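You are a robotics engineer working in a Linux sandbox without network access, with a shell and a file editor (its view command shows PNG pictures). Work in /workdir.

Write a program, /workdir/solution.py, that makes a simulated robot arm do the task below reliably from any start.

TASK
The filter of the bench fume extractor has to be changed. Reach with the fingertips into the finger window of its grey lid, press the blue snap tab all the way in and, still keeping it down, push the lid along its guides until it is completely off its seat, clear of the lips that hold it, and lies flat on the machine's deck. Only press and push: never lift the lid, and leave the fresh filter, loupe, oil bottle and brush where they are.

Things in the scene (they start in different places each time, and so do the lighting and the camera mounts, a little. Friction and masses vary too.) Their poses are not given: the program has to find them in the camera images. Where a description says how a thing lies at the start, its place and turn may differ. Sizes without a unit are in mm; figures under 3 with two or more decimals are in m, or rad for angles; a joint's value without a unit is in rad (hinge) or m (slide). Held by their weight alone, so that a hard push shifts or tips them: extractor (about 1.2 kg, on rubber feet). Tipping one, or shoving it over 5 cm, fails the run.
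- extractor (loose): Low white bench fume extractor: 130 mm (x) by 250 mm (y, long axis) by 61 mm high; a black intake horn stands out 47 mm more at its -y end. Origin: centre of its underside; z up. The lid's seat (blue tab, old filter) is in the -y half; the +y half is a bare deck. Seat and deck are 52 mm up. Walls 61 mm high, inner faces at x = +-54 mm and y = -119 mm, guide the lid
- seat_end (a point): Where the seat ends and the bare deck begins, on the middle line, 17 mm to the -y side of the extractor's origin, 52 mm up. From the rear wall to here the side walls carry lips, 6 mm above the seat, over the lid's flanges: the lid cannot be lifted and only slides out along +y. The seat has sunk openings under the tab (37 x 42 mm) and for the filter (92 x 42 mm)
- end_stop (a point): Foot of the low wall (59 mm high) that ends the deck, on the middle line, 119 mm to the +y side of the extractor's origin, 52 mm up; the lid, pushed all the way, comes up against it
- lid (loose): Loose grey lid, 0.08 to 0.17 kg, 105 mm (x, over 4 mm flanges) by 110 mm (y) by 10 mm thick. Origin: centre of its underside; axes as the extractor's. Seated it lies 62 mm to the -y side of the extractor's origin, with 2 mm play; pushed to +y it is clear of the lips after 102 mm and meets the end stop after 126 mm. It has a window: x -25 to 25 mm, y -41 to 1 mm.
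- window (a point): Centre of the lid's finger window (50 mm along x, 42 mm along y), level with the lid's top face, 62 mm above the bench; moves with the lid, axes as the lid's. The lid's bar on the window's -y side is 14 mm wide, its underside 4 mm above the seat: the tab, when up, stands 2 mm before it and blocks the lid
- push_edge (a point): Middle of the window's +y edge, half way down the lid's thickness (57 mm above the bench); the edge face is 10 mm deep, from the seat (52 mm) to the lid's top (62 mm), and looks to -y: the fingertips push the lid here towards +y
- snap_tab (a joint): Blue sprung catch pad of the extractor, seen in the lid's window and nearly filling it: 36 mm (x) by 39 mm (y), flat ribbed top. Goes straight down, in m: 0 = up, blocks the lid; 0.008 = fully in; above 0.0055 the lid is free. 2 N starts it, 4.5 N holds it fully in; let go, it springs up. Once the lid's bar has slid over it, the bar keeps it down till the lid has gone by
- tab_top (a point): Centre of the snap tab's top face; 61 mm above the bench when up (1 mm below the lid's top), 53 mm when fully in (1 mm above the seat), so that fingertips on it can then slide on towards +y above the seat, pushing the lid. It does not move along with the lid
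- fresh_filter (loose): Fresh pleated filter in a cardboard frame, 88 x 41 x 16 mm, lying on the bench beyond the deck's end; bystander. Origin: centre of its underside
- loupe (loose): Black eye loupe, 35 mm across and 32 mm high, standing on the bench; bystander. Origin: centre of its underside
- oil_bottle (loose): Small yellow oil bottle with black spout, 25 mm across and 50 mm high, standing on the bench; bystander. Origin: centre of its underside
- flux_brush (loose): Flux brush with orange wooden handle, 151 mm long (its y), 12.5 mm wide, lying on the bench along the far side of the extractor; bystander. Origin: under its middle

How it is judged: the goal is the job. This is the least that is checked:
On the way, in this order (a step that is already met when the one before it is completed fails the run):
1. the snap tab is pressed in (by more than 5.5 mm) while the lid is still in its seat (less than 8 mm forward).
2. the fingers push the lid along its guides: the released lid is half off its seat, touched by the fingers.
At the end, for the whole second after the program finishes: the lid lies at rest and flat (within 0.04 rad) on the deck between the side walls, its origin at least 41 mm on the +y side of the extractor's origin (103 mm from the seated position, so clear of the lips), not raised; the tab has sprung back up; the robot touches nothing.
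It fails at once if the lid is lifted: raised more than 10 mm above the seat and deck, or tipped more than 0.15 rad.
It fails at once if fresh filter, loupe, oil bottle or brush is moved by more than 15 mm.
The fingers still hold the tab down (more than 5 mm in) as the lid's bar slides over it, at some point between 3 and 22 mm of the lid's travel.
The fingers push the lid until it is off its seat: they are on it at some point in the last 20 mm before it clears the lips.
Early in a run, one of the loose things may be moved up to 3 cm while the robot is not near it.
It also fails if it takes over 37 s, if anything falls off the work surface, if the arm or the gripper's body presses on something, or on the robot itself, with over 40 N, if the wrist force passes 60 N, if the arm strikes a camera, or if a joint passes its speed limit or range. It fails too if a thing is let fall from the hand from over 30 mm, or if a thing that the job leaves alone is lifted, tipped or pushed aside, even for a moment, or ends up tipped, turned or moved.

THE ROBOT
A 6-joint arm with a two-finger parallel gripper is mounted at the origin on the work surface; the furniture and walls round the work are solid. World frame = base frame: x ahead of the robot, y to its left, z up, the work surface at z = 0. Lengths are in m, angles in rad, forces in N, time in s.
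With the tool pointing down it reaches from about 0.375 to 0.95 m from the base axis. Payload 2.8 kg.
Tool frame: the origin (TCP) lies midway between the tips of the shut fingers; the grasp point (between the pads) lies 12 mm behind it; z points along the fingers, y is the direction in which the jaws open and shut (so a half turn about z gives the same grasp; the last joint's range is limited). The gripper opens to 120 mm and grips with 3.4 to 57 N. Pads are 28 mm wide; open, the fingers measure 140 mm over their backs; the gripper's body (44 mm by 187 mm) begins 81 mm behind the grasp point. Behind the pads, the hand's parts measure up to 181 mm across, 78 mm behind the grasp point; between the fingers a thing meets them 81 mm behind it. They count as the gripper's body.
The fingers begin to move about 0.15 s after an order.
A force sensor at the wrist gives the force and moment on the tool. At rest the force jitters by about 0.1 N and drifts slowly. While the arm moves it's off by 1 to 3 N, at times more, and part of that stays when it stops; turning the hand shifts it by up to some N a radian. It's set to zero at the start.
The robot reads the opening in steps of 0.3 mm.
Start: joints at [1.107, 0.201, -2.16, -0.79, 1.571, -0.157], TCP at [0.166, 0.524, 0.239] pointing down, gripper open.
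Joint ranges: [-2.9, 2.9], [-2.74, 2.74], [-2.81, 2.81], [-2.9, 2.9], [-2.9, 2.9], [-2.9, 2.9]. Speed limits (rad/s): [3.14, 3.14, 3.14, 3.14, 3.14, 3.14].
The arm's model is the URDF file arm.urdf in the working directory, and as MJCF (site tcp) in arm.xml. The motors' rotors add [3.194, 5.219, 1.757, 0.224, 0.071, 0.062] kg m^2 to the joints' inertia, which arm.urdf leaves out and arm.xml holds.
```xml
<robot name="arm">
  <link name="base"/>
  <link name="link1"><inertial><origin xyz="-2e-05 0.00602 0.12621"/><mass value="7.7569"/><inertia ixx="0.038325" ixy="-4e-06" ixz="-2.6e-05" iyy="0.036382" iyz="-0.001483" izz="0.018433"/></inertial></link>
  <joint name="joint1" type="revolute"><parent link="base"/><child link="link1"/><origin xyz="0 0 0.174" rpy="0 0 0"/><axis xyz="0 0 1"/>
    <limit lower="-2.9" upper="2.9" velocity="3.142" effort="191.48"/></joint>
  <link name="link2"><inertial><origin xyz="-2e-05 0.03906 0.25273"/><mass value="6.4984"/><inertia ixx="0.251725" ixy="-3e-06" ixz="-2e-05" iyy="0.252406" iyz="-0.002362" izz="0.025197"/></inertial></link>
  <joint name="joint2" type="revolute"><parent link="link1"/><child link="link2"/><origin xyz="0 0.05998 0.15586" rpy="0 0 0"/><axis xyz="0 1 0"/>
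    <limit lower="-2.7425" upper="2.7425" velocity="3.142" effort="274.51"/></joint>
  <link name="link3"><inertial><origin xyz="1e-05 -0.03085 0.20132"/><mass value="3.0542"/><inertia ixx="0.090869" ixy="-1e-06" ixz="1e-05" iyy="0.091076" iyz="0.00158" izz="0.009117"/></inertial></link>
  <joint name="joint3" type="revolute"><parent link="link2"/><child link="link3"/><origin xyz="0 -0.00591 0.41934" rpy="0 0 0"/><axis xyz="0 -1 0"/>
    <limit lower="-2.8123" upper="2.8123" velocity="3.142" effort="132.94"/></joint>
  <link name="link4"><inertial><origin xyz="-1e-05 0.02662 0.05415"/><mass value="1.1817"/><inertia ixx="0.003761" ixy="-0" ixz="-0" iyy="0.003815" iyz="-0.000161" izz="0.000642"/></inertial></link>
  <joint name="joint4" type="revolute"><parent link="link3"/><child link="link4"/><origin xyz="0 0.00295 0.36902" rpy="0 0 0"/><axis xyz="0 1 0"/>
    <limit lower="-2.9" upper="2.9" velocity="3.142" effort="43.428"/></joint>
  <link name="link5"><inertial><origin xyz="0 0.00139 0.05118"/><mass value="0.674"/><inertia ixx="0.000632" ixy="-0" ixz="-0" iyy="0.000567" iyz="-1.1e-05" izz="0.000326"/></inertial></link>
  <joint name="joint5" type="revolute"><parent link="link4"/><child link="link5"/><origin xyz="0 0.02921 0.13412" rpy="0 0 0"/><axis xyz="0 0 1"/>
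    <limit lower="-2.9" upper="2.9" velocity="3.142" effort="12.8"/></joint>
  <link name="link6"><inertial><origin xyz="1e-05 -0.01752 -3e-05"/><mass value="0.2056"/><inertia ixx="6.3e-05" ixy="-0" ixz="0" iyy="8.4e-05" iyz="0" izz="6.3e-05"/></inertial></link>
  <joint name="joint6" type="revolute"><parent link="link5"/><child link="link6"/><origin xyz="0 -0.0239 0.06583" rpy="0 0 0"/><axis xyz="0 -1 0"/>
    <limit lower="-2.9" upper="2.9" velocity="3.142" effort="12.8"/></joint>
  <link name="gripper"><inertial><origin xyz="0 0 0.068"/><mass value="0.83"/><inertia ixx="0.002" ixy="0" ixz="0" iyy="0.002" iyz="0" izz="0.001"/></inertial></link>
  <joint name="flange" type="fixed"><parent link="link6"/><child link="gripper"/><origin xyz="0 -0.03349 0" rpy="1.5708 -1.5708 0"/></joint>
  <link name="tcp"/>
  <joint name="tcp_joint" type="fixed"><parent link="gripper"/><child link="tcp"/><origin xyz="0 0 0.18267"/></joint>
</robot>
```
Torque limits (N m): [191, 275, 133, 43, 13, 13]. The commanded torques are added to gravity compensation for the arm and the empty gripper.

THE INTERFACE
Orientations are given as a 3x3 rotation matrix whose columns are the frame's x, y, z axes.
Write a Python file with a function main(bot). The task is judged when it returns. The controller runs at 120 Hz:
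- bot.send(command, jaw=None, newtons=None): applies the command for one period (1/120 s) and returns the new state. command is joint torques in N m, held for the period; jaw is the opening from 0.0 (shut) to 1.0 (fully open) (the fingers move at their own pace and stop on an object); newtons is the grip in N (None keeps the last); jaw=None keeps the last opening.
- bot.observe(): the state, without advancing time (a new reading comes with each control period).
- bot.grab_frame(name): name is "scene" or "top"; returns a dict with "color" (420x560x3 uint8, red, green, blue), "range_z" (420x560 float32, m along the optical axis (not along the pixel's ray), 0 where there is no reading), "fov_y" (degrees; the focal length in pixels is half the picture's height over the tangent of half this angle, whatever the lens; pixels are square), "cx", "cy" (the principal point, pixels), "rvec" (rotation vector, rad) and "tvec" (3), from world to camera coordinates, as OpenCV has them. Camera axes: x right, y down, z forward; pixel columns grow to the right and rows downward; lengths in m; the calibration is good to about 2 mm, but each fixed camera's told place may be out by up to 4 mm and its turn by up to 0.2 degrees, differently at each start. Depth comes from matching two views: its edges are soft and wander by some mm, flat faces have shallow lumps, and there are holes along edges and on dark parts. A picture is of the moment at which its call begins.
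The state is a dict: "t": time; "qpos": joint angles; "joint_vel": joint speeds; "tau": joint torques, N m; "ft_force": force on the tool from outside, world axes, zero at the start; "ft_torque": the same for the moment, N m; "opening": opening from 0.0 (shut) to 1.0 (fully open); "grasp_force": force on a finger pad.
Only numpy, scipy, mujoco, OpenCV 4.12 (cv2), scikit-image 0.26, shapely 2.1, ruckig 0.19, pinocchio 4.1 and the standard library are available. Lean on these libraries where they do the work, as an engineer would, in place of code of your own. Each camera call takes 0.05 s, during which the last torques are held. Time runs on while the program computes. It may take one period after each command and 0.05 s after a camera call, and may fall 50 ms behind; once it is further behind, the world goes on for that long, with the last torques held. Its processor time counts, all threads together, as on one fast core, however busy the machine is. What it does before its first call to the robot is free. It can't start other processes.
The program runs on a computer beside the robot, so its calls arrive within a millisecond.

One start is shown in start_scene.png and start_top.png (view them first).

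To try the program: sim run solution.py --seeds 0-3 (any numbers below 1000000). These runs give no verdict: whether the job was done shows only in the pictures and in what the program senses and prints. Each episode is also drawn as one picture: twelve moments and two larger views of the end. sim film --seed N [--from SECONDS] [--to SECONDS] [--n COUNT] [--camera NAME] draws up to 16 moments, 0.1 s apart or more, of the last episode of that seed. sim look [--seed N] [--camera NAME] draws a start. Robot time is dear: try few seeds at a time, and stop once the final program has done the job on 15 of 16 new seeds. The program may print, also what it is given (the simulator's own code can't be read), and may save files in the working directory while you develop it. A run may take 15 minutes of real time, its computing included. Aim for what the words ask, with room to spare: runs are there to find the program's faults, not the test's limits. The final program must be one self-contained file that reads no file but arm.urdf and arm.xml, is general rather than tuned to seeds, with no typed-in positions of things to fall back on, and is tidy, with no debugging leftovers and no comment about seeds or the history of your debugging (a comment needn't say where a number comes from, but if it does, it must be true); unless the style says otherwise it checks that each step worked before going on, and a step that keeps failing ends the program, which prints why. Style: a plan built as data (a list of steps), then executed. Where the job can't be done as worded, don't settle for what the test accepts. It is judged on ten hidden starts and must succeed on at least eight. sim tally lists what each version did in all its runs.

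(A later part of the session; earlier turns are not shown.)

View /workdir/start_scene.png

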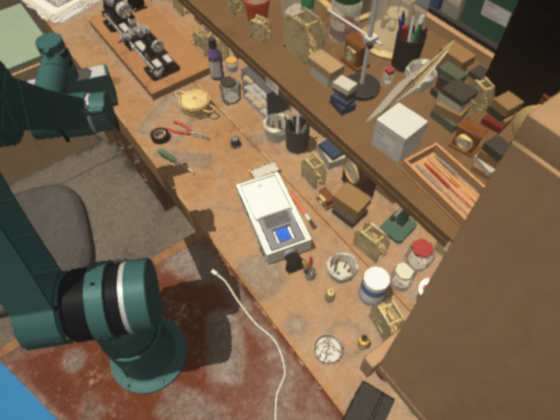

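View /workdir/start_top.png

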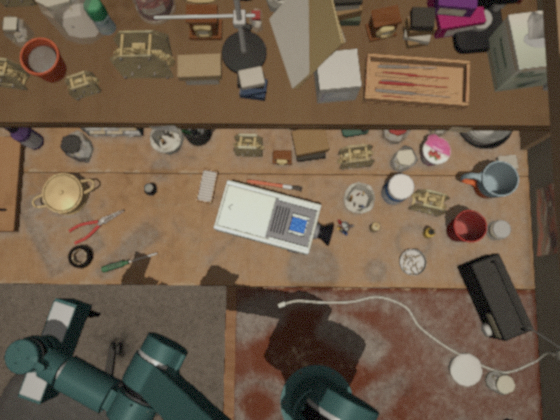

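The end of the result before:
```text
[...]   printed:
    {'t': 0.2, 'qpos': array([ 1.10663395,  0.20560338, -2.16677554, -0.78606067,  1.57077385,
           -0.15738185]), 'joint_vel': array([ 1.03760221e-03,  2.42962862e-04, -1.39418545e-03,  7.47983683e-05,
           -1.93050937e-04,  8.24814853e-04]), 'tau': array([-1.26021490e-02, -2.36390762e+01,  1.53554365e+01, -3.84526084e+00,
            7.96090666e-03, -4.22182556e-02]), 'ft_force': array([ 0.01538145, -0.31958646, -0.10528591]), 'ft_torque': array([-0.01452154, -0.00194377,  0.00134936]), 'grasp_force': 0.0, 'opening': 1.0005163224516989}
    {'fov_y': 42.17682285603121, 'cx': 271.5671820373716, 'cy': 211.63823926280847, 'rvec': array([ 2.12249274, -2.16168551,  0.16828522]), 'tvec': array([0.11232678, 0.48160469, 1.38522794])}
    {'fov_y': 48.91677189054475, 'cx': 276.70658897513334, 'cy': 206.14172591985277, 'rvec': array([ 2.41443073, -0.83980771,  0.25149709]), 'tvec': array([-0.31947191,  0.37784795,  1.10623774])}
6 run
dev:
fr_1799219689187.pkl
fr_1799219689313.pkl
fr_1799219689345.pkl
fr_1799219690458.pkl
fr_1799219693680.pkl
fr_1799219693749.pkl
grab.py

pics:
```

```bash
cd /workdir; cat > dev/v.py <<'E'
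import numpy as np,pickle,glob,cv2
def cloud(f):
    h,w=f['range_z'].shape; F=h/2/np.tan(np.radians(f['fov_y'])/2)
    u,v=np.meshgrid(np.arange(w),np.arange(h)); z=f['range_z']
    P=np.stack([(u-f['cx'])/F*z,(v-f['cy'])/F*z,z],-1)
    R=cv2.Rodrigues(f['rvec'])[0]
    return (P-f['tvec'])@R
def proj(f,P):
    F=210/np.tan(np.radians(f['fov_y'])/2);R=cv2.Rodrigues(f['rvec'])[0]
    c=P@R.T+f['tvec']; return c[...,0]/c[...,2]*F+f['cx'],c[...,1]/c[...,2]*F+f['cy']
if __name__=="__main__":
  rows=[];full=[]
  for p in sorted(glob.glob('dev/fr_*'))[:6]:
    fr=pickle.load(open(p,'rb')); r=[]
    X,Y=np.meshgrid(np.arange(.35,.75,.001)[::-1],np.arange(-.25,.25,.001)[::-1],indexing='ij')
    for n in('top','scene'):
        f=fr[n][0];u,v=proj(f,np.stack([X,Y,0*X+.06],-1))
        u=u.astype('f');v=v.astype('f')
        r.append(cv2.remap(f['color'],u,v,cv2.INTER_CUBIC)[...,::-1])
        z=cloud(f)[...,2].astype('f'); z[f['range_z']==0]=-1
        r.append(cv2.applyColorMap(np.clip(cv2.remap(z,u,v,cv2.INTER_NEAREST)/.1*255+20,0,255).astype('u1'),cv2.COLORMAP_TURBO))
    rows.append(np.hstack(r))
    R=cv2.Rodrigues(fr['top'][0]['rvec'])[0];print(-R.T@fr['top'][0]['tvec'])
    R=cv2.Rodrigues(fr['scene'][0]['rvec'])[0];print(-R.T@fr['scene'][0]['tvec'])
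  cv2.imwrite('dev/a.png',np.vstack(rows[:3]));cv2.imwrite('dev/b.png',np.vstack(rows[3:]))
E
python dev/v.py
```

View /workdir/dev/a.png

View /workdir/dev/b.png

```text
[0.28929752 0.10273927 1.43778764]
[ 0.06013357 -0.47005189  1.13494376]
[0.28704606 0.12130357 1.41871011]
[ 0.05525542 -0.47936491  1.12024943]
[0.28929585 0.10985801 1.41581435]
[ 0.07056129 -0.46156427  1.124834  ]
[0.27381449 0.1032899  1.44244882]
[ 0.05123135 -0.48127634  1.13082453]
[0.29107578 0.10835511 1.41328622]
[ 0.06683543 -0.45863604  1.14469947]
[0.26486657 0.10890201 1.44270679]
[ 0.06120378 -0.45296939  1.12234849]
```

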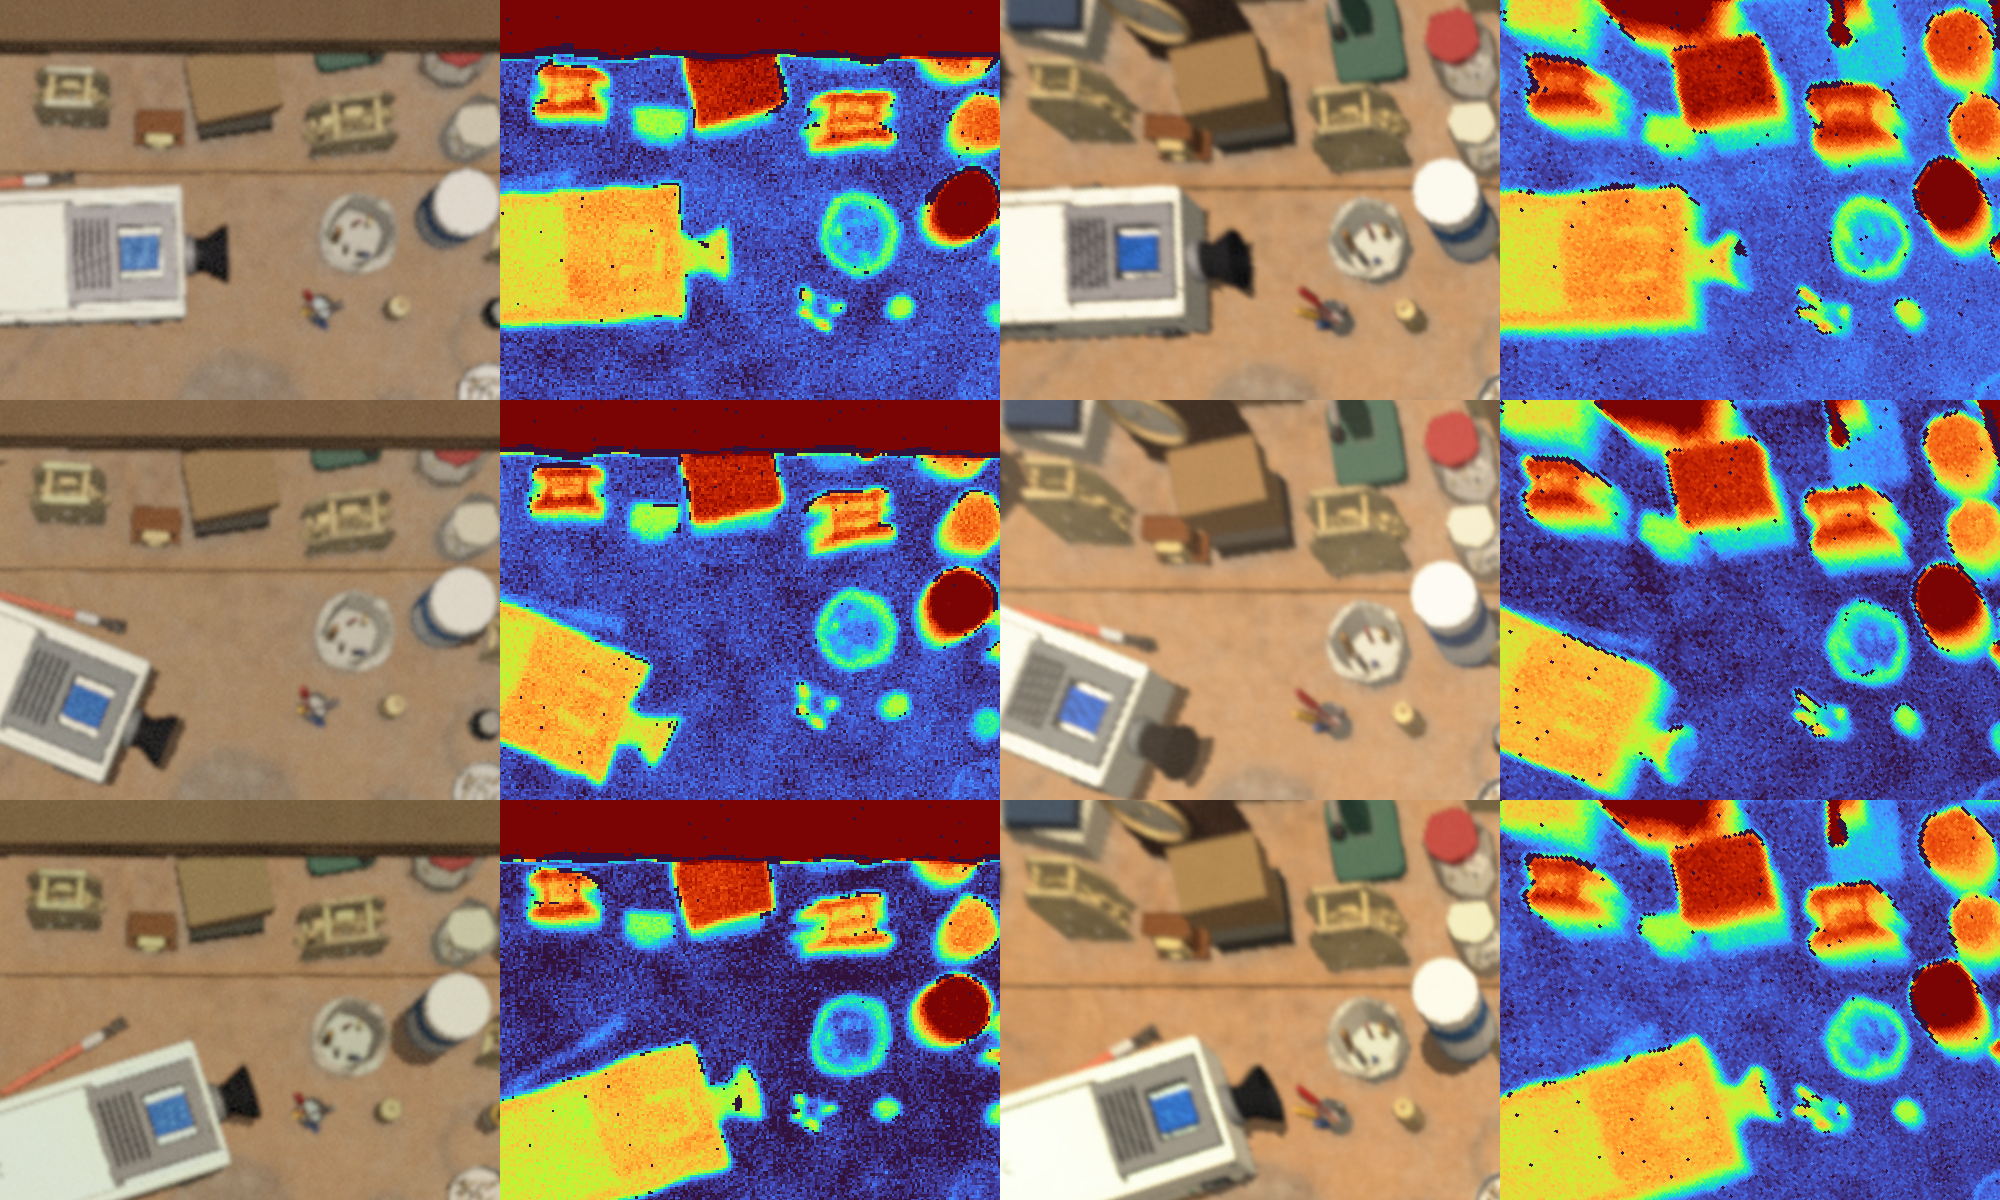

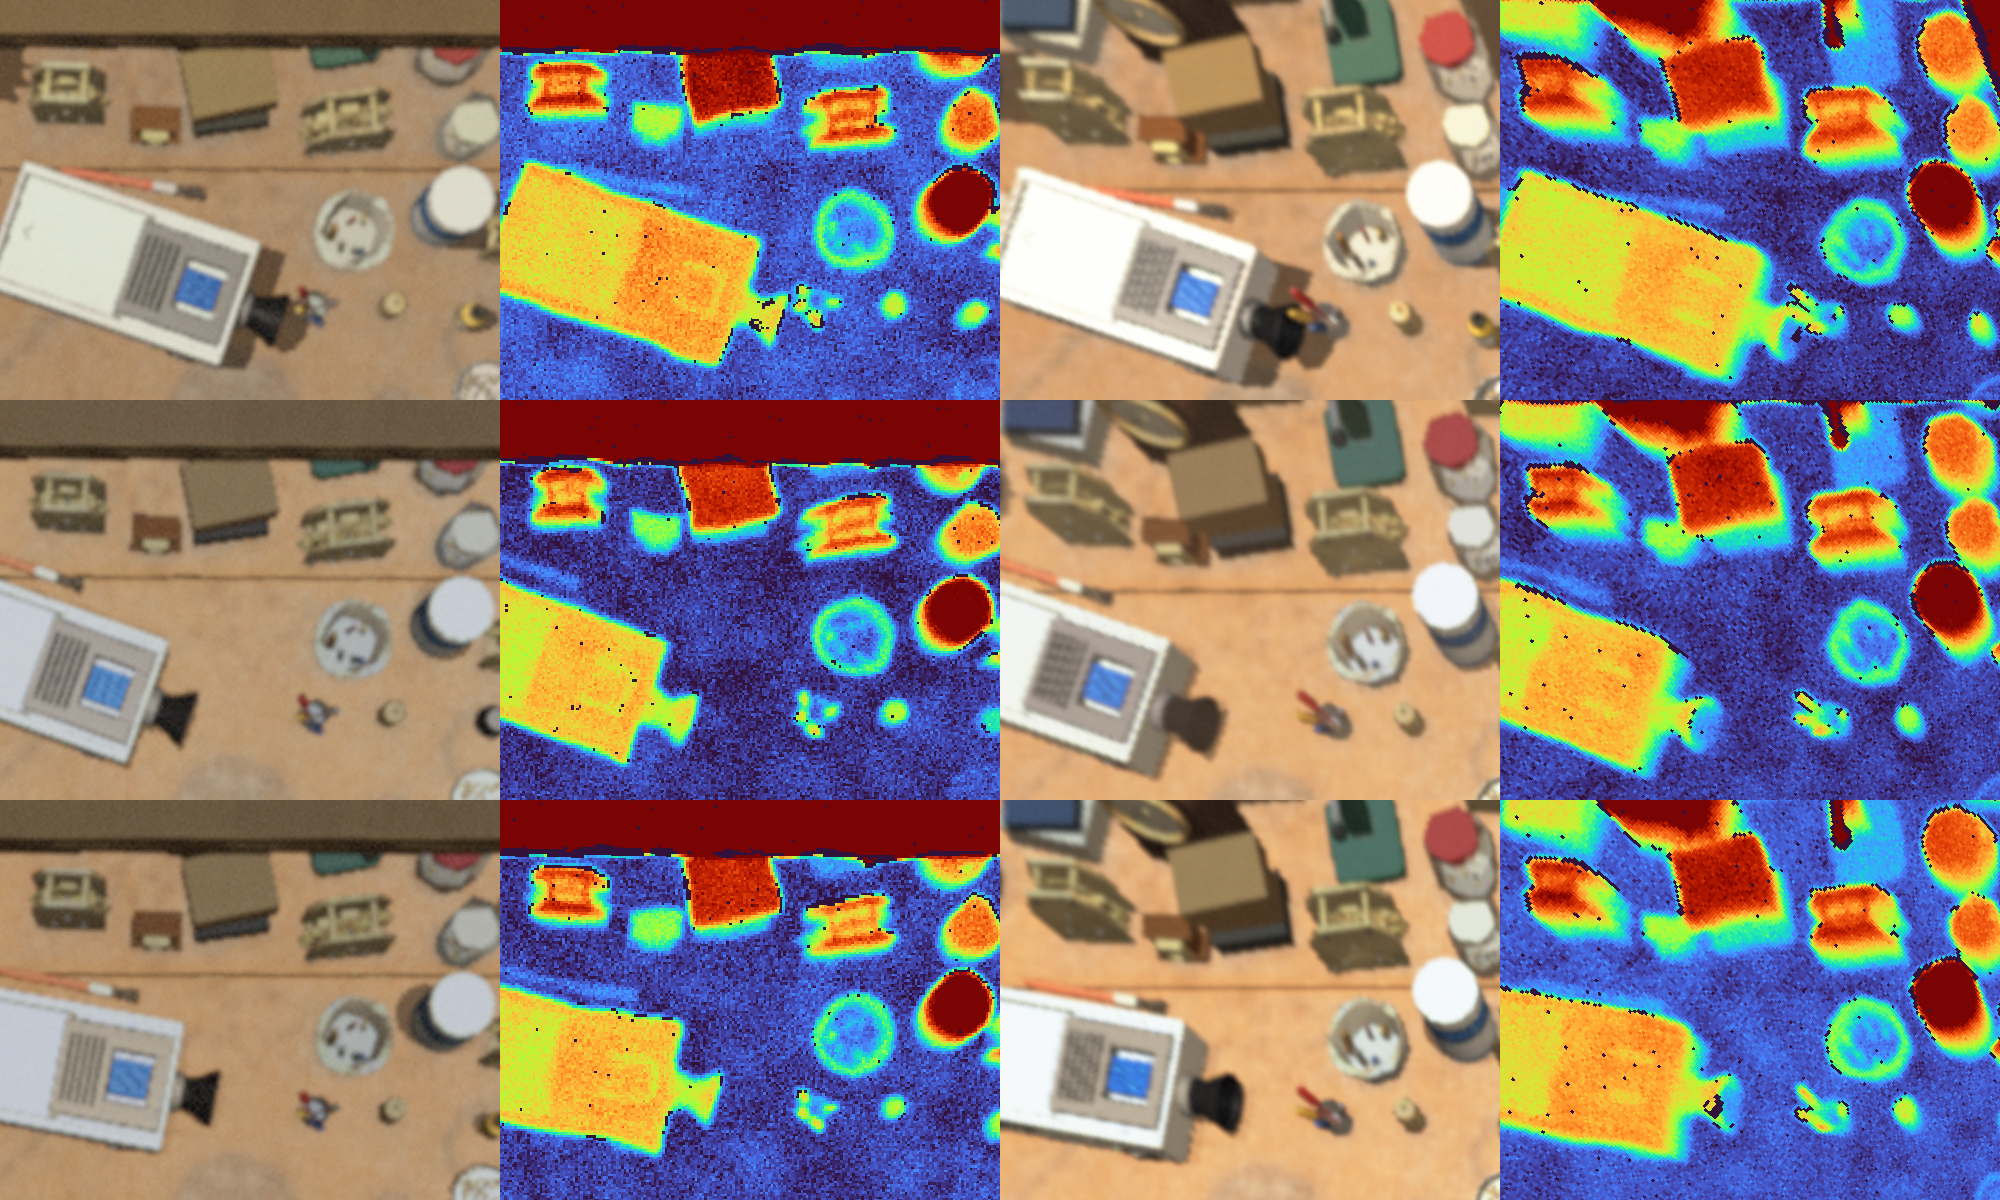

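```bash
cd /workdir; cat > dev/h.py <<'E'
import sys;sys.path.insert(0,'dev')
from v import *
fr=pickle.load(open(sorted(glob.glob('dev/fr_*'))[0],'rb'))
H=np.full((250,350),-.2)
for n in fr:
    P=cloud(fr[n][0])[fr[n][0]['range_z']>0]
    i=((1.0-P[:,0])/.004).astype(int);j=((.9-P[:,1])/.004).astype(int)
    k=(i>=0)&(i<250)&(j>=0)&(j<350)
    np.maximum.at(H,(i[k],j[k]),P[k,2])
im=cv2.resize(cv2.applyColorMap(np.clip(H/.5*255,0,255).astype('u1'),cv2.COLORMAP_TURBO),None,fx=4,fy=4,interpolation=cv2.INTER_NEAREST)
for x in np.arange(0,1,.1): cv2.putText(im,"%.1f"%x,(0,int((1-x)*1000)),0,.5,(255,255,255))
for y in np.arange(-.4,.9,.1): cv2.putText(im,"%.1f"%y,(int((.9-y)*1000),990),0,.5,(255,255,255))
cv2.imwrite('dev/a.png',im)
for x in np.arange(.3,.8,.04):
    print("%.2f"%x," ".join("%4.0f"%(1000*H[int((1-x-.04)/.004):int((1-x)/.004),int((.9-y-.05)/.004):int((.9-y)/.004)].max()) for y in np.arange(.6,-.2,-.05)))
E
python dev/h.py
cat > dev/ctl.py <<'E'
import numpy as np, mujoco, pickle
m=mujoco.MjModel.from_xml_path('/workdir/arm.xml');m.opt.gravity[:]=0;d=mujoco.MjData(m)
def main(bot):
    s=bot.observe();print(s['t'],s['qpos'])
    q0=s['qpos'].copy();I=np.zeros(6);M=np.zeros((6,6));L=[]
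    A=np.array([-.15,-.08,.1,.15,.15,.3])
    for k in range(120*7):
        t=k/120; w=2*np.pi/3; a=1.0*(.5<t<6.5); tt=t-.5
        qr=q0+a*A*(1-np.cos(w*tt))/2;vr=a*A*w*np.sin(w*tt)/2;ar=a*A*w*w*np.cos(w*tt)/2
        d.qpos[:]=s['qpos'];d.qvel[:]=s['joint_vel'];mujoco.mj_forward(m,d);mujoco.mj_fullM(m,M,d.qM) if hasattr(d,'qM') else mujoco.mj_fullM(m,d,M)
        W=20 if t<3.5 else 32
        e=qr-s['qpos'];I+=e/120*W**3*.15
        u=M@(ar+W*W*e+1.6*W*(vr-s['joint_vel'])+I)+d.qfrc_bias
        L.append(np.r_[s['t'],e,s['joint_vel'],u,M@ar,s['ft_force'],s['tau'],s['opening']])
        s=bot.send(u,jaw=0.0)
    np.save('/workdir/dev/L.npy',L)
E
sim run dev/ctl.py --seeds 0; python -c "import matplotlib, mujoco; print(matplotlib.__version__)"; python -c "import mujoco; print(mujoco.__version__)"
```

View /workdir/dev/a.png

```text
0.30   23   19   25   19   13    9    8   10   11    9   11   11   10   10   10    8
0.34   23   23   20   19    9   10   10   10   11   10    8    9    9   10   10    8
0.38   25   19    8   10   10   10   13   13    9    7    8   10   10    9   68   11
0.42   13   14   13    8   10   20   59   66   67   69   71   72   10   48   64   48
0.46   57   12   12   12   11   20   59   60   60   70   69   71   65   44   55   44
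0.50   59   36   12    9   10   20   61   63   60   69   71   70   62    9   45   43
0.54   58   34    9   10   59   16   65   65   65   69   70   70   13   13   44   45
0.58   79   63   10   18   39    9   10   15   15   19   49   68   89   11   90   90
0.62  289  292  290  290  290  292  291  289  292  293  292  293  293  293  293  292
0.66  289  313  343  336  291  290  291  292  292  370  366  294  375  376  375  323
0.70  351  362  346  343  400  402  392  352  348  372  369  341  451  480  376  316
0.74  356  359  326  359  398  403  398  350  349  440  346  360  469  485  375  324
0.78  354  403  409  375  397  398  421  426  492  548  309  383  481  479  353  321
seed 0: stopped at 0.00 s: the program stopped with an error, or used up its computing time (0.0 s)
  peaks (forces smoothed over 0.04 s; joint_speed as a share of its limit): {'wrist_N': 0.0, 'joint_speed': 0.0}
  printed:
    Traceback (most recent call last):
      File "/workdir/dev/ctl.py", line 10, in main
        d.qpos[:]=s['qpos'];d.qvel[:]=s['joint_vel'];mujoco.mj_forward(m,d);mujoco.mj_fullM(m,M,d.qM) if hasattr(d,'qM') else mujoco.mj_fullM(m,d,M)
                                                                            ~~~~~~~~~~~~~~~^^^^^^^^^^
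    TypeError: mj_fullM(): incompatible function arguments. The following argument types are supported:
        1. (m: mujoco._structs.MjModel, d: mujoco._structs.MjData, dst: typing.Annotated[numpy.typing.NDArray[numpy.float64], "[m, n]", "flags.writeable", "flags.c_contiguous"]) -> None
    
    Invoked with: <mujoco._structs.MjModel object at 0x7fcc5c4e6fb0>, array([[0., 0., 0., 0., 0., 0.],
           [0., 0., 0., 0., 0., 0.],
           [0., 0., 0., 0., 0., 0.],
           [0., 0., 0., 0., 0., 0.],
           [0., 0., 0., 0., 0., 0.],
           [0., 0., 0., 0., 0., 0.]]), array([ 4.23272542e+00,  7.07380331e+00, -2.07249435e-01,  2.72127520e+00,
           -5.51055578e-01, -8.45107205e-02,  3.11922079e-01, -2.20305182e-01,
            2.05790410e-01,  1.01324928e-02,  8.71928342e-02, -4.39713474e-07,
            1.01306433e-06, -1.18776364e-06,  6.03145671e-02,  6.34840002e-02,
            2.70322722e-07, -6.43232707e-08,  3.95550282e-07,  1.26634997e-07,
           -1.08049842e-03])
    0.0 [ 1.10659517  0.20542658 -2.16646971 -0.78626174  1.57080466 -0.15744165]
1 run
3.10.0
Traceback (most recent call last):
  File "<string>", line 1, in <module>
    import matplotlib, mujoco; print(matplotlib.__version__)
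    ^^^^^^^^^^^^^^^^^^^^^^^^^
ModuleNotFoundError: No module named 'matplotlib'
```

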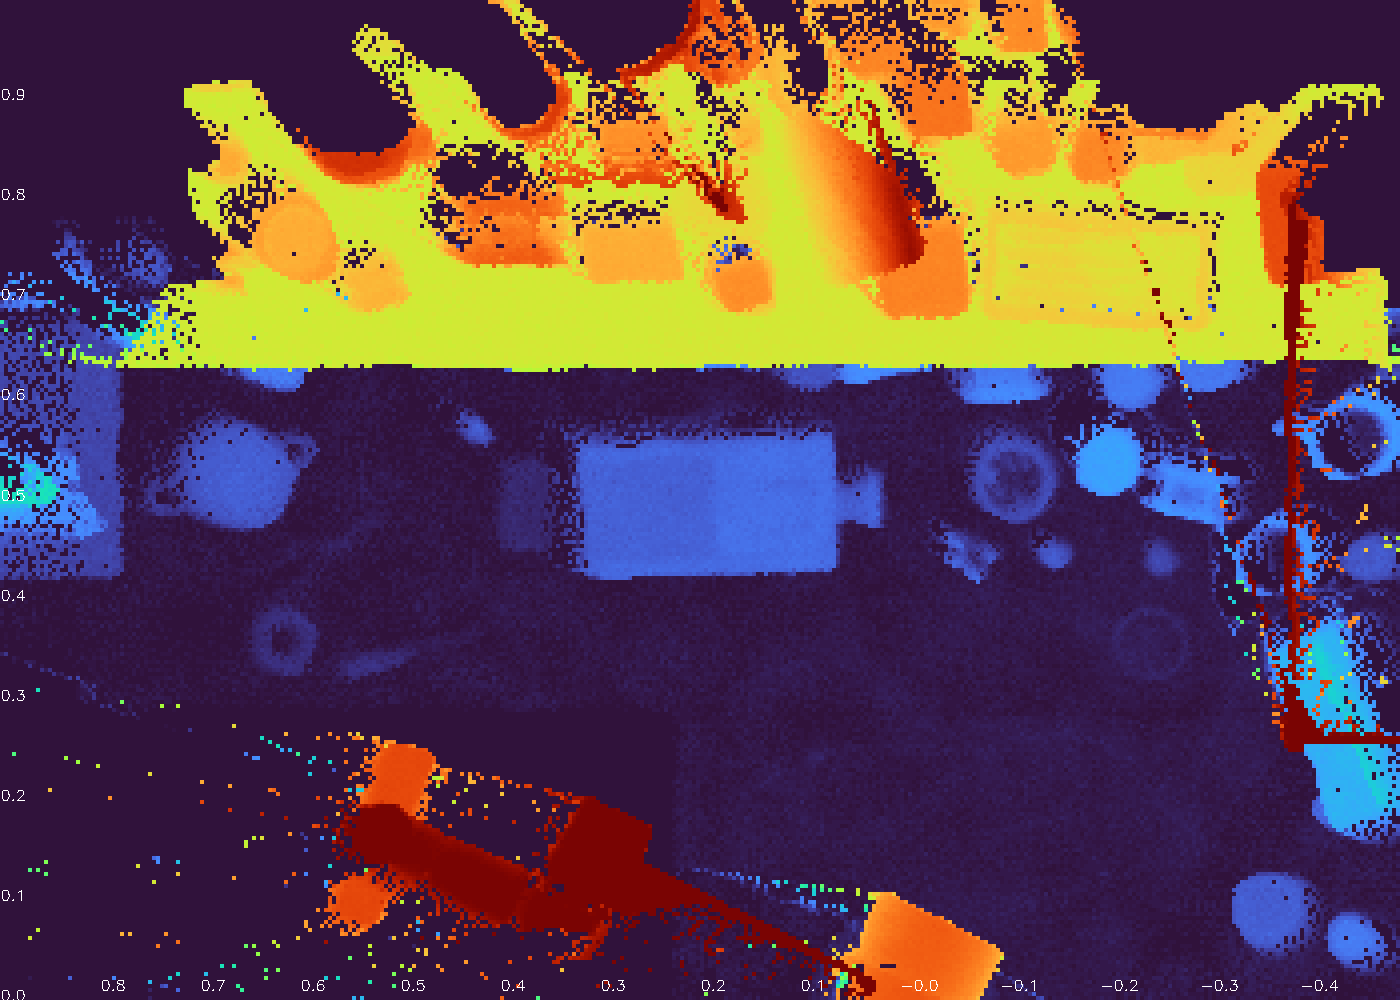

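```bash
cd /workdir; sed -i "s/mujoco.mj_fullM(m,M,d.qM) if hasattr(d,'qM') else //" dev/ctl.py; sim run dev/ctl.py --seeds 0; python -c "
import numpy as np
np.set_printoptions(precision=2,suppress=True,linewidth=220)
L=np.load('dev/L.npy')
for r in L[::15]: print('%.2f'%r[0],r[1:7]*1e3,r[7:13],r[13:19]-r[19:25],r[25:28],'%.3f'%r[-1])
print(L[600:620,13:19]); print(np.diff(L[:,0]).max())
"
```

```text
seed 0: ran (8.3 s)
  peaks (forces smoothed over 0.04 s; joint_speed as a share of its limit): {'wrist_N': 1.37, 'joint_speed': 0.13}
  printed:
    0.0 [ 1.10659517  0.20542658 -2.16646971 -0.78626174  1.57080466 -0.15744165]
seed 0 drawn, picture: /workdir/pics/film_8_0.png
1 run
0.00 [0. 0. 0. 0. 0. 0.] [ 0. -0. -0. -0. -0. -0.] [-0.27  0.2   0.31 -0.    0.01  0.  ] [0. 0. 0.] 1.001
0.12 [-0.   -0.06  0.15 -0.09  0.01 -0.04] [-0.    0.    0.   -0.01 -0.    0.  ] [ 0.02 -0.75  0.27 -0.01  0.01 -0.  ] [-0.01 -0.13  0.03] 1.001
0.25 [ 0.02 -0.18  0.26 -0.15 -0.02 -0.05] [ 0.  0. -0.  0.  0.  0.] [-0.06 -1.55  0.9  -0.15 -0.01 -0.  ] [-0.08 -0.17 -0.31] 0.852
0.38 [ 0.01 -0.17  0.22 -0.16  0.02 -0.05] [-0. -0.  0. -0. -0.  0.] [ 0.13 -0.93  0.34 -0.06  0.   -0.01] [-0.16 -0.21 -0.19] 0.567
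0.50 [-0.   -0.18  0.23 -0.14  0.03 -0.04] [ 0.  0. -0.  0.  0.  0.] [-0.07 -1.38  0.9  -0.14 -0.   -0.  ] [-0.1  -0.24 -0.25] 0.271
0.62 [-2.57 -1.5   1.91  2.44  2.59  5.05] [-0.  0. -0. -0. -0. -0.] [ -9.81 -11.14   5.88  -0.05   0.08   0.31] [-0.16 -0.19 -0.32] 0.032
0.75 [-5.24 -4.88  5.8   9.46  9.92 20.07] [-0.08 -0.03  0.04  0.   -0.    0.  ] [-11.04 -21.21   9.97   0.8    0.5    0.96] [-1.49 -0.82 -0.71] 0.004
0.88 [-4.08 -4.08  5.06 21.78 21.89 24.52] [-0.12 -0.07  0.08 -0.    0.    0.25] [-10.81 -17.96   8.05   3.49   1.19   0.92] [-0.42 -0.31 -0.98] 0.004
1.00 [-2.65 -2.85  4.04 24.17 21.91 17.95] [-0.14 -0.08  0.1   0.19  0.19  0.32] [-10.74 -18.36   8.66   3.25   1.04   0.92] [ 0.15  0.07 -0.9 ] 0.004
1.12 [-1.6  -1.73  2.65 16.36 14.25 11.6 ] [-0.16 -0.09  0.11  0.21  0.21  0.34] [-10.46 -17.37   8.48   3.16   1.02   0.92] [-0.2   0.44 -0.47] 0.004
1.25 [-1.04 -1.07  1.58  9.9   8.54  7.06] [-0.16 -0.09  0.11  0.2   0.19  0.34] [-10.86 -17.06   8.32   3.13   1.01   0.92] [-0.31 -0.01 -0.36] 0.004
1.38 [-0.65 -0.53  0.9   5.87  4.94  3.92] [-0.15 -0.08  0.1   0.17  0.17  0.32] [-10.73 -17.83   8.62   3.13   1.01   0.91] [-0.03  1.02 -1.13] 0.004
1.50 [-0.41 -0.32  0.54  3.36  2.73  1.89] [-0.14 -0.07  0.09  0.15  0.15  0.28] [-10.8  -18.55   8.72   3.07   1.01   0.9 ] [ 0.51  0.58 -0.36] 0.004
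1.62 [-0.11 -0.03  0.24  1.72  1.23  0.44] [-0.12 -0.06  0.08  0.12  0.11  0.23] [-10.04 -17.28   8.29   3.12   1.02   0.88] [0.39 0.45 0.55] 0.004
1.75 [-0.04  0.09  0.07  0.71  0.3  -0.74] [-0.08 -0.04  0.05  0.08  0.08  0.16] [-10.52 -17.06   8.49   3.09   0.98   0.85] [ 0.37  0.31 -0.46] 0.004
1.88 [ 0.13  0.06 -0.02  0.06 -0.25 -1.69] [-0.04 -0.03  0.03  0.04  0.04  0.09] [-10.02 -16.65   8.3    3.06   0.98   0.82] [ 0.45 -0.3  -0.21] 0.004
2.00 [ 0.12  0.14 -0.33 -0.31 -0.69 -2.35] [ 0. -0.  0. -0.  0.  0.] [-10.28 -16.     7.91   3.07   0.95   0.78] [ 0.48 -0.27 -0.15] 0.004
2.12 [ 2.63  1.44 -1.85 -2.97 -3.3  -7.48] [ 0.    0.   -0.    0.   -0.   -0.01] [-0.49 -8.56  3.4   2.87  0.86  0.46] [ 0.15 -0.12 -0.43] 0.004
2.25 [  9.57   5.33  -6.84 -10.48 -10.4  -22.47] [ 0.04  0.   -0.   -0.    0.    0.  ] [14.61 11.43 -6.84  2.69  0.61 -0.23] [ 1.2  -0.52 -0.25] 0.004
2.38 [  8.98   9.55 -11.45 -21.8  -22.74 -44.4 ] [ 0.13  0.06 -0.08 -0.    0.   -0.11] [ 10.86  21.8  -10.11   0.84  -0.17  -1.01] [-0.11 -0.38  0.95] 0.004
2.50 [  6.33   6.9   -8.93 -37.92 -38.2  -41.74] [ 0.15  0.09 -0.1   0.   -0.   -0.36] [10.91 17.81 -8.53 -2.76 -1.13 -0.97] [-0.13 -0.35 -0.63] 0.004
2.62 [  4.     4.76  -7.19 -44.55 -39.52 -28.28] [ 0.17  0.1  -0.12 -0.21 -0.24 -0.4 ] [10.41 17.37 -8.37 -3.63 -1.1  -0.94] [ 0.34 -0.59 -0.58] 0.004
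2.75 [  2.5    3.1   -4.94 -31.07 -26.43 -17.09] [ 0.17  0.09 -0.12 -0.27 -0.26 -0.39] [11.02 18.28 -8.59 -3.18 -1.03 -0.92] [ 0.78  0.83 -1.19] 0.004
2.88 [  1.47   1.87  -2.83 -18.63 -15.65  -9.68] [ 0.16  0.09 -0.12 -0.23 -0.22 -0.35] [10.56 17.93 -8.34 -3.12 -1.01 -0.91] [ 0.43 -0.7  -0.21] 0.004
3.00 [  0.76   1.02  -1.62 -10.57  -8.88  -5.06] [ 0.14  0.08 -0.1  -0.18 -0.18 -0.3 ] [10.4  17.32 -7.95 -3.17 -1.01 -0.89] [-0.63 -1.33  0.22] 0.004
3.12 [ 0.46  0.6  -0.97 -5.59 -4.74 -2.12] [ 0.11  0.06 -0.08 -0.14 -0.14 -0.24] [11.08 17.54 -8.42 -3.06 -0.98 -0.87] [ 0.06  0.17 -0.44] 0.004
3.25 [ 0.08  0.36 -0.4  -2.8  -2.33 -0.2 ] [ 0.08  0.04 -0.05 -0.09 -0.09 -0.17] [10.09 18.02 -8.35 -3.05 -0.99 -0.85] [-0.03 -0.27  0.01] 0.004
3.38 [ 0.02  0.22 -0.22 -1.14 -0.78  1.29] [ 0.04  0.03 -0.03 -0.05 -0.05 -0.09] [10.37 17.03 -8.43 -3.02 -0.96 -0.82] [-0.48 -0.47 -0.51] 0.004
3.50 [-0.15 -0.01 -0.01 -0.19  0.1   2.12] [ 0.    0.   -0.   -0.   -0.   -0.01] [ 9.04 16.95 -7.94 -3.06 -0.95 -0.67] [-0.14  0.14 -0.41] 0.004
3.62 [-2.61 -1.25  1.59  2.47  2.74  7.22] [-0.  0. -0. -0.  0. -0.] [-11.62  -2.23   1.69  -2.75  -0.81   0.06] [-0.25 -0.06 -0.49] 0.004
3.75 [-2.84 -4.04  4.74  9.35 10.31 17.66] [-0.09 -0.05  0.06  0.   -0.    0.17] [ -8.87 -22.26  10.36  -0.28   0.4    0.97] [-0.23 -0.46 -1.76] 0.004
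3.88 [-1.61 -1.99  2.8  18.13 15.83 10.31] [-0.12 -0.07  0.08  0.15  0.16  0.28] [-10.7  -17.35   7.58   3.66   1.07   0.88] [0.7  0.6  0.59] 0.004
4.00 [-0.83 -0.71  1.11  9.62  7.9   4.64] [-0.14 -0.08  0.1   0.2   0.18  0.3 ] [-11.07 -16.26   7.23   3.22   0.99   0.9 ] [-0.91  0.63 -0.12] 0.004
4.12 [-0.36 -0.75  1.07  3.76  3.54  2.14] [-0.16 -0.09  0.11  0.19  0.18  0.31] [-10.21 -19.26   9.38   2.79   0.99   0.91] [-0.09 -1.47 -1.32] 0.004
4.25 [-0.17 -0.28  0.48  1.75  1.51  1.06] [-0.15 -0.09  0.11  0.17  0.17  0.32] [-11.57 -17.45   8.58   3.13   0.99   0.92] [ 0.11 -1.05  0.08] 0.004
4.38 [-0.06  0.21 -0.25  1.    0.7   0.4 ] [-0.15 -0.08  0.1   0.15  0.16  0.3 ] [-11.98 -16.33   7.21   3.41   0.98   0.92] [-0.67  0.92  0.16] 0.004
4.50 [-0.04  0.01  0.06  0.31  0.15  0.03] [-0.13 -0.07  0.1   0.14  0.14  0.27] [-11.01 -17.28   7.22   3.23   0.98   0.9 ] [ 0.25 -0.03 -0.94] 0.004
4.62 [-0.   -0.13  0.36 -0.16 -0.04 -0.27] [-0.11 -0.06  0.07  0.12  0.11  0.22] [-10.48 -18.5    9.97   2.8    1.02   0.87] [ 0.8  -0.79 -0.68] 0.004
4.75 [-0.05  0.16 -0.25  0.14 -0.23 -0.5 ] [-0.08 -0.04  0.05  0.08  0.08  0.16] [-10.56 -16.46   7.78   3.14   0.98   0.85] [-0.03 -0.83  0.52] 0.004
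4.88 [ 0.01  0.14 -0.14 -0.12 -0.23 -0.63] [-0.04 -0.02  0.03  0.04  0.04  0.08] [-10.1  -16.31   7.68   3.06   0.97   0.81] [ 0.34 -0.72 -0.12] 0.004
5.00 [ 0.06 -0.06  0.1  -0.33 -0.18 -0.73] [ 0.  0. -0. -0.  0.  0.] [-10.19 -18.48   9.21   2.84   0.96   0.77] [ 0.4  -0.4  -0.45] 0.004
5.12 [ 2.56  1.33 -1.64 -2.9  -2.78 -5.83] [ 0. -0. -0.  0.  0. -0.] [10.62  2.52 -1.49  2.59  0.76  0.08] [-0.12 -0.27 -0.57] 0.004
5.25 [  2.8    3.97  -4.66  -9.67 -10.59 -17.88] [ 0.09  0.06 -0.06 -0.    0.   -0.14] [  9.06  22.23 -10.7    0.17  -0.46  -0.99] [ 0.31 -1.25  1.76] 0.004
5.38 [  1.63   1.95  -2.84 -18.32 -15.83 -11.17] [ 0.12  0.06 -0.08 -0.15 -0.16 -0.28] [ 9.66 19.55 -8.56 -3.68 -1.11 -0.89] [-0.1  -0.18 -0.63] 0.004
5.50 [ 0.92  0.48 -0.9  -9.6  -7.83 -5.1 ] [ 0.14  0.07 -0.1  -0.19 -0.19 -0.3 ] [10.5  16.67 -7.1  -3.39 -0.99 -0.9 ] [-0.58 -1.16 -0.74] 0.004
5.62 [ 0.34  0.69 -1.04 -3.51 -3.53 -2.35] [ 0.16  0.09 -0.11 -0.18 -0.18 -0.32] [ 9.96 17.26 -9.48 -2.85 -1.02 -0.9 ] [-0.24  0.3   0.64] 0.004
5.75 [ 0.14  0.45 -0.54 -1.66 -1.52 -1.08] [ 0.16  0.08 -0.11 -0.17 -0.16 -0.32] [10.38 20.09 -9.26 -3.02 -1.02 -0.92] [ 0.5  -0.71  0.73] 0.004
5.88 [ 0.11 -0.2   0.29 -1.07 -0.57 -0.42] [ 0.15  0.08 -0.1  -0.16 -0.16 -0.3 ] [11.18 16.59 -7.68 -3.3  -0.98 -0.91] [ 0.43 -1.06 -0.01] 0.004
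6.00 [ 0.05 -0.05 -0.03 -0.13 -0.23 -0.07] [ 0.14  0.07 -0.1  -0.14 -0.14 -0.27] [10.66 17.07 -7.76 -3.18 -1.01 -0.9 ] [1.05 0.6  0.64] 0.004
6.12 [-0.07  0.31 -0.42  0.29  0.    0.22] [ 0.12  0.06 -0.08 -0.12 -0.11 -0.22] [ 9.28 19.7  -9.01 -2.81 -1.   -0.87] [-0.09  0.43  0.42] 0.004
6.25 [ 0.   -0.08  0.17 -0.04  0.18  0.43] [ 0.08  0.04 -0.05 -0.08 -0.08 -0.16] [10.84 17.22 -8.31 -3.12 -0.97 -0.83] [-0.72 -0.44 -0.27] 0.004
6.38 [-0.03 -0.13  0.31  0.05  0.25  0.62] [ 0.04  0.03 -0.03 -0.04 -0.04 -0.08] [10.88 14.91 -7.55 -3.22 -0.95 -0.81] [ 0.05 -0.29 -0.8 ] 0.004
6.50 [-0.14  0.07 -0.02  0.43  0.29  0.77] [ 0.  0. -0. -0. -0.  0.] [ 9.62 16.62 -7.87 -2.92 -0.95 -0.78] [-0.4   0.   -0.21] 0.004
6.62 [-0.05 -0.   -0.03  0.44  0.37  0.78] [-0.  0. -0.  0.  0.  0.] [10.78 17.04 -8.41 -2.86 -0.92 -0.75] [-0.17  0.02  0.  ] 0.004
6.75 [-0.06 -0.02  0.04  0.4   0.37  0.8 ] [ 0.  0.  0.  0.  0. -0.] [ 9.29 17.19 -8.42 -2.78 -0.92 -0.71] [ 0.06  0.04 -0.02] 0.004
6.88 [-0.02 -0.03  0.04  0.39  0.38  0.78] [ 0.  0.  0.  0. -0.  0.] [ 9.88 16.94 -8.26 -2.73 -0.88 -0.69] [-0.08 -0.09 -0.2 ] 0.004
[[ -8.83 -17.22   8.55   2.83   0.94   0.73]
 [ -8.49 -15.23   7.14   2.92   0.94   0.71]
 [ -7.82 -14.53   7.54   2.87   0.93   0.7 ]
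 [ -7.52 -14.13   6.69   2.93   0.9    0.66]
 [ -5.73 -12.92   6.43   2.87   0.92   0.62]
 [ -5.24 -11.99   5.73   2.87   0.88   0.59]
 [ -4.39 -11.19   4.85   2.91   0.87   0.54]
 [ -3.4   -9.02   4.26   2.93   0.85   0.52]
 [ -0.57  -8.6    3.55   2.89   0.87   0.47]
 [  0.5   -6.95   3.2    2.85   0.84   0.42]
 [  1.99  -5.22   2.25   2.8    0.83   0.37]
 [  3.55  -3.72   1.15   2.81   0.8    0.31]
 [  6.01  -1.31   0.64   2.73   0.82   0.24]
 [  7.7    0.07  -0.39   2.72   0.79   0.19]
 [  8.99   2.36  -2.15   2.76   0.77   0.11]
 [ 11.93   3.74  -2.13   2.58   0.75   0.04]
 [ 13.94   5.23  -3.78   2.59   0.72  -0.04]
 [ 15.78   8.05  -4.61   2.5    0.69  -0.11]
 [ 15.49  11.46  -5.93   2.53   0.62  -0.22]
 [ 16.02  14.35  -7.8    2.55   0.57  -0.32]]
0.008400000000000074
```

```bash
cd /workdir; cat > dev/plot.py <<'E'
import numpy as np,cv2
def plot(t,panels,path='dev/a.png',W=1600,H=190):
    C=[(0,0,220),(0,150,0),(220,0,0),(0,160,220),(200,0,200),(150,150,0)]
    ims=[]
    for name,Y in panels:
        Y=np.asarray(Y,float).reshape(len(t),-1);im=np.full((H,W,3),255,'u1');lo,hi=Y.min(),Y.max()+1e-9
        X=(t-t[0])/(t[-1]-t[0])*(W-70)+65
        for s in np.arange(np.ceil(t[0]*2)/2,t[-1],.5):
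            x=int((s-t[0])/(t[-1]-t[0])*(W-70)+65);cv2.line(im,(x,0),(x,H),(225,)*3);cv2.putText(im,"%g"%s,(x,H-2),0,.35,(0,0,0))
        for v in np.linspace(lo,hi,5):
            y=int((hi-v)/(hi-lo)*(H-25)+10);cv2.line(im,(65,y),(W,y),(225,)*3);cv2.putText(im,"%.4g"%v,(0,y+4),0,.4,(0,0,0))
        for k in range(Y.shape[1]):
            cv2.polylines(im,[np.c_[X,(hi-Y[:,k])/(hi-lo)*(H-25)+10].astype('i4')],False,C[k%6],1,cv2.LINE_AA)
        cv2.putText(im,name,(80,22),0,.55,(0,0,0));ims.append(im)
    cv2.imwrite(path,np.vstack(ims))
E
python -c "
import sys;sys.path.insert(0,'dev')
from plot import *
import mujoco
m=mujoco.MjModel.from_xml_path('arm.xml');d=mujoco.MjData(m)
for q in ([1.107, 0.201, -2.16, -0.79, 1.571, -0.157],[ 1.10659517,  0.20542658, -2.16646971, -0.78626174,  1.57080466, -0.15744165]):
  d.qpos[:]=q;mujoco.mj_forward(m,d);print(d.site_xpos,d.site_xmat.reshape(3,3),d.qfrc_bias)
L=np.load('dev/L.npy');t=L[:,0]
plot(t,[('e123',L[:,1:4]*1e3),('v',L[:,7:10]),('u',L[:,13:16]),('tau',L[:,28:31]),('F',L[:,25:28]),('v456',L[:,10:13])])
"
```

View /workdir/dev/a.png

View /workdir/pics/film_8_0.png

```text
[[0.16587906 0.52450439 0.23846943]] [[ 3.02009609e-01  9.53304841e-01 -2.76771503e-04]
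 [ 9.53304866e-01 -3.02009643e-01 -8.99354395e-05]
 [-1.69323553e-04 -2.36686253e-04 -9.99999958e-01]] [ 0.00000000e+00 -2.35922979e+01  1.54938719e+01 -3.88397797e+00
  2.35555341e-04  1.03397147e-08]
[[0.16407867 0.52031261 0.23238123]] [[ 0.30192584  0.95330819 -0.00665391]
 [ 0.9532188  -0.3019901  -0.01326271]
 [-0.01465286 -0.00233828 -0.99988991]] [ 0.00000000e+00 -2.36233154e+01  1.53489994e+01 -3.86752332e+00
  2.15664291e-05 -1.84073488e-07]
```

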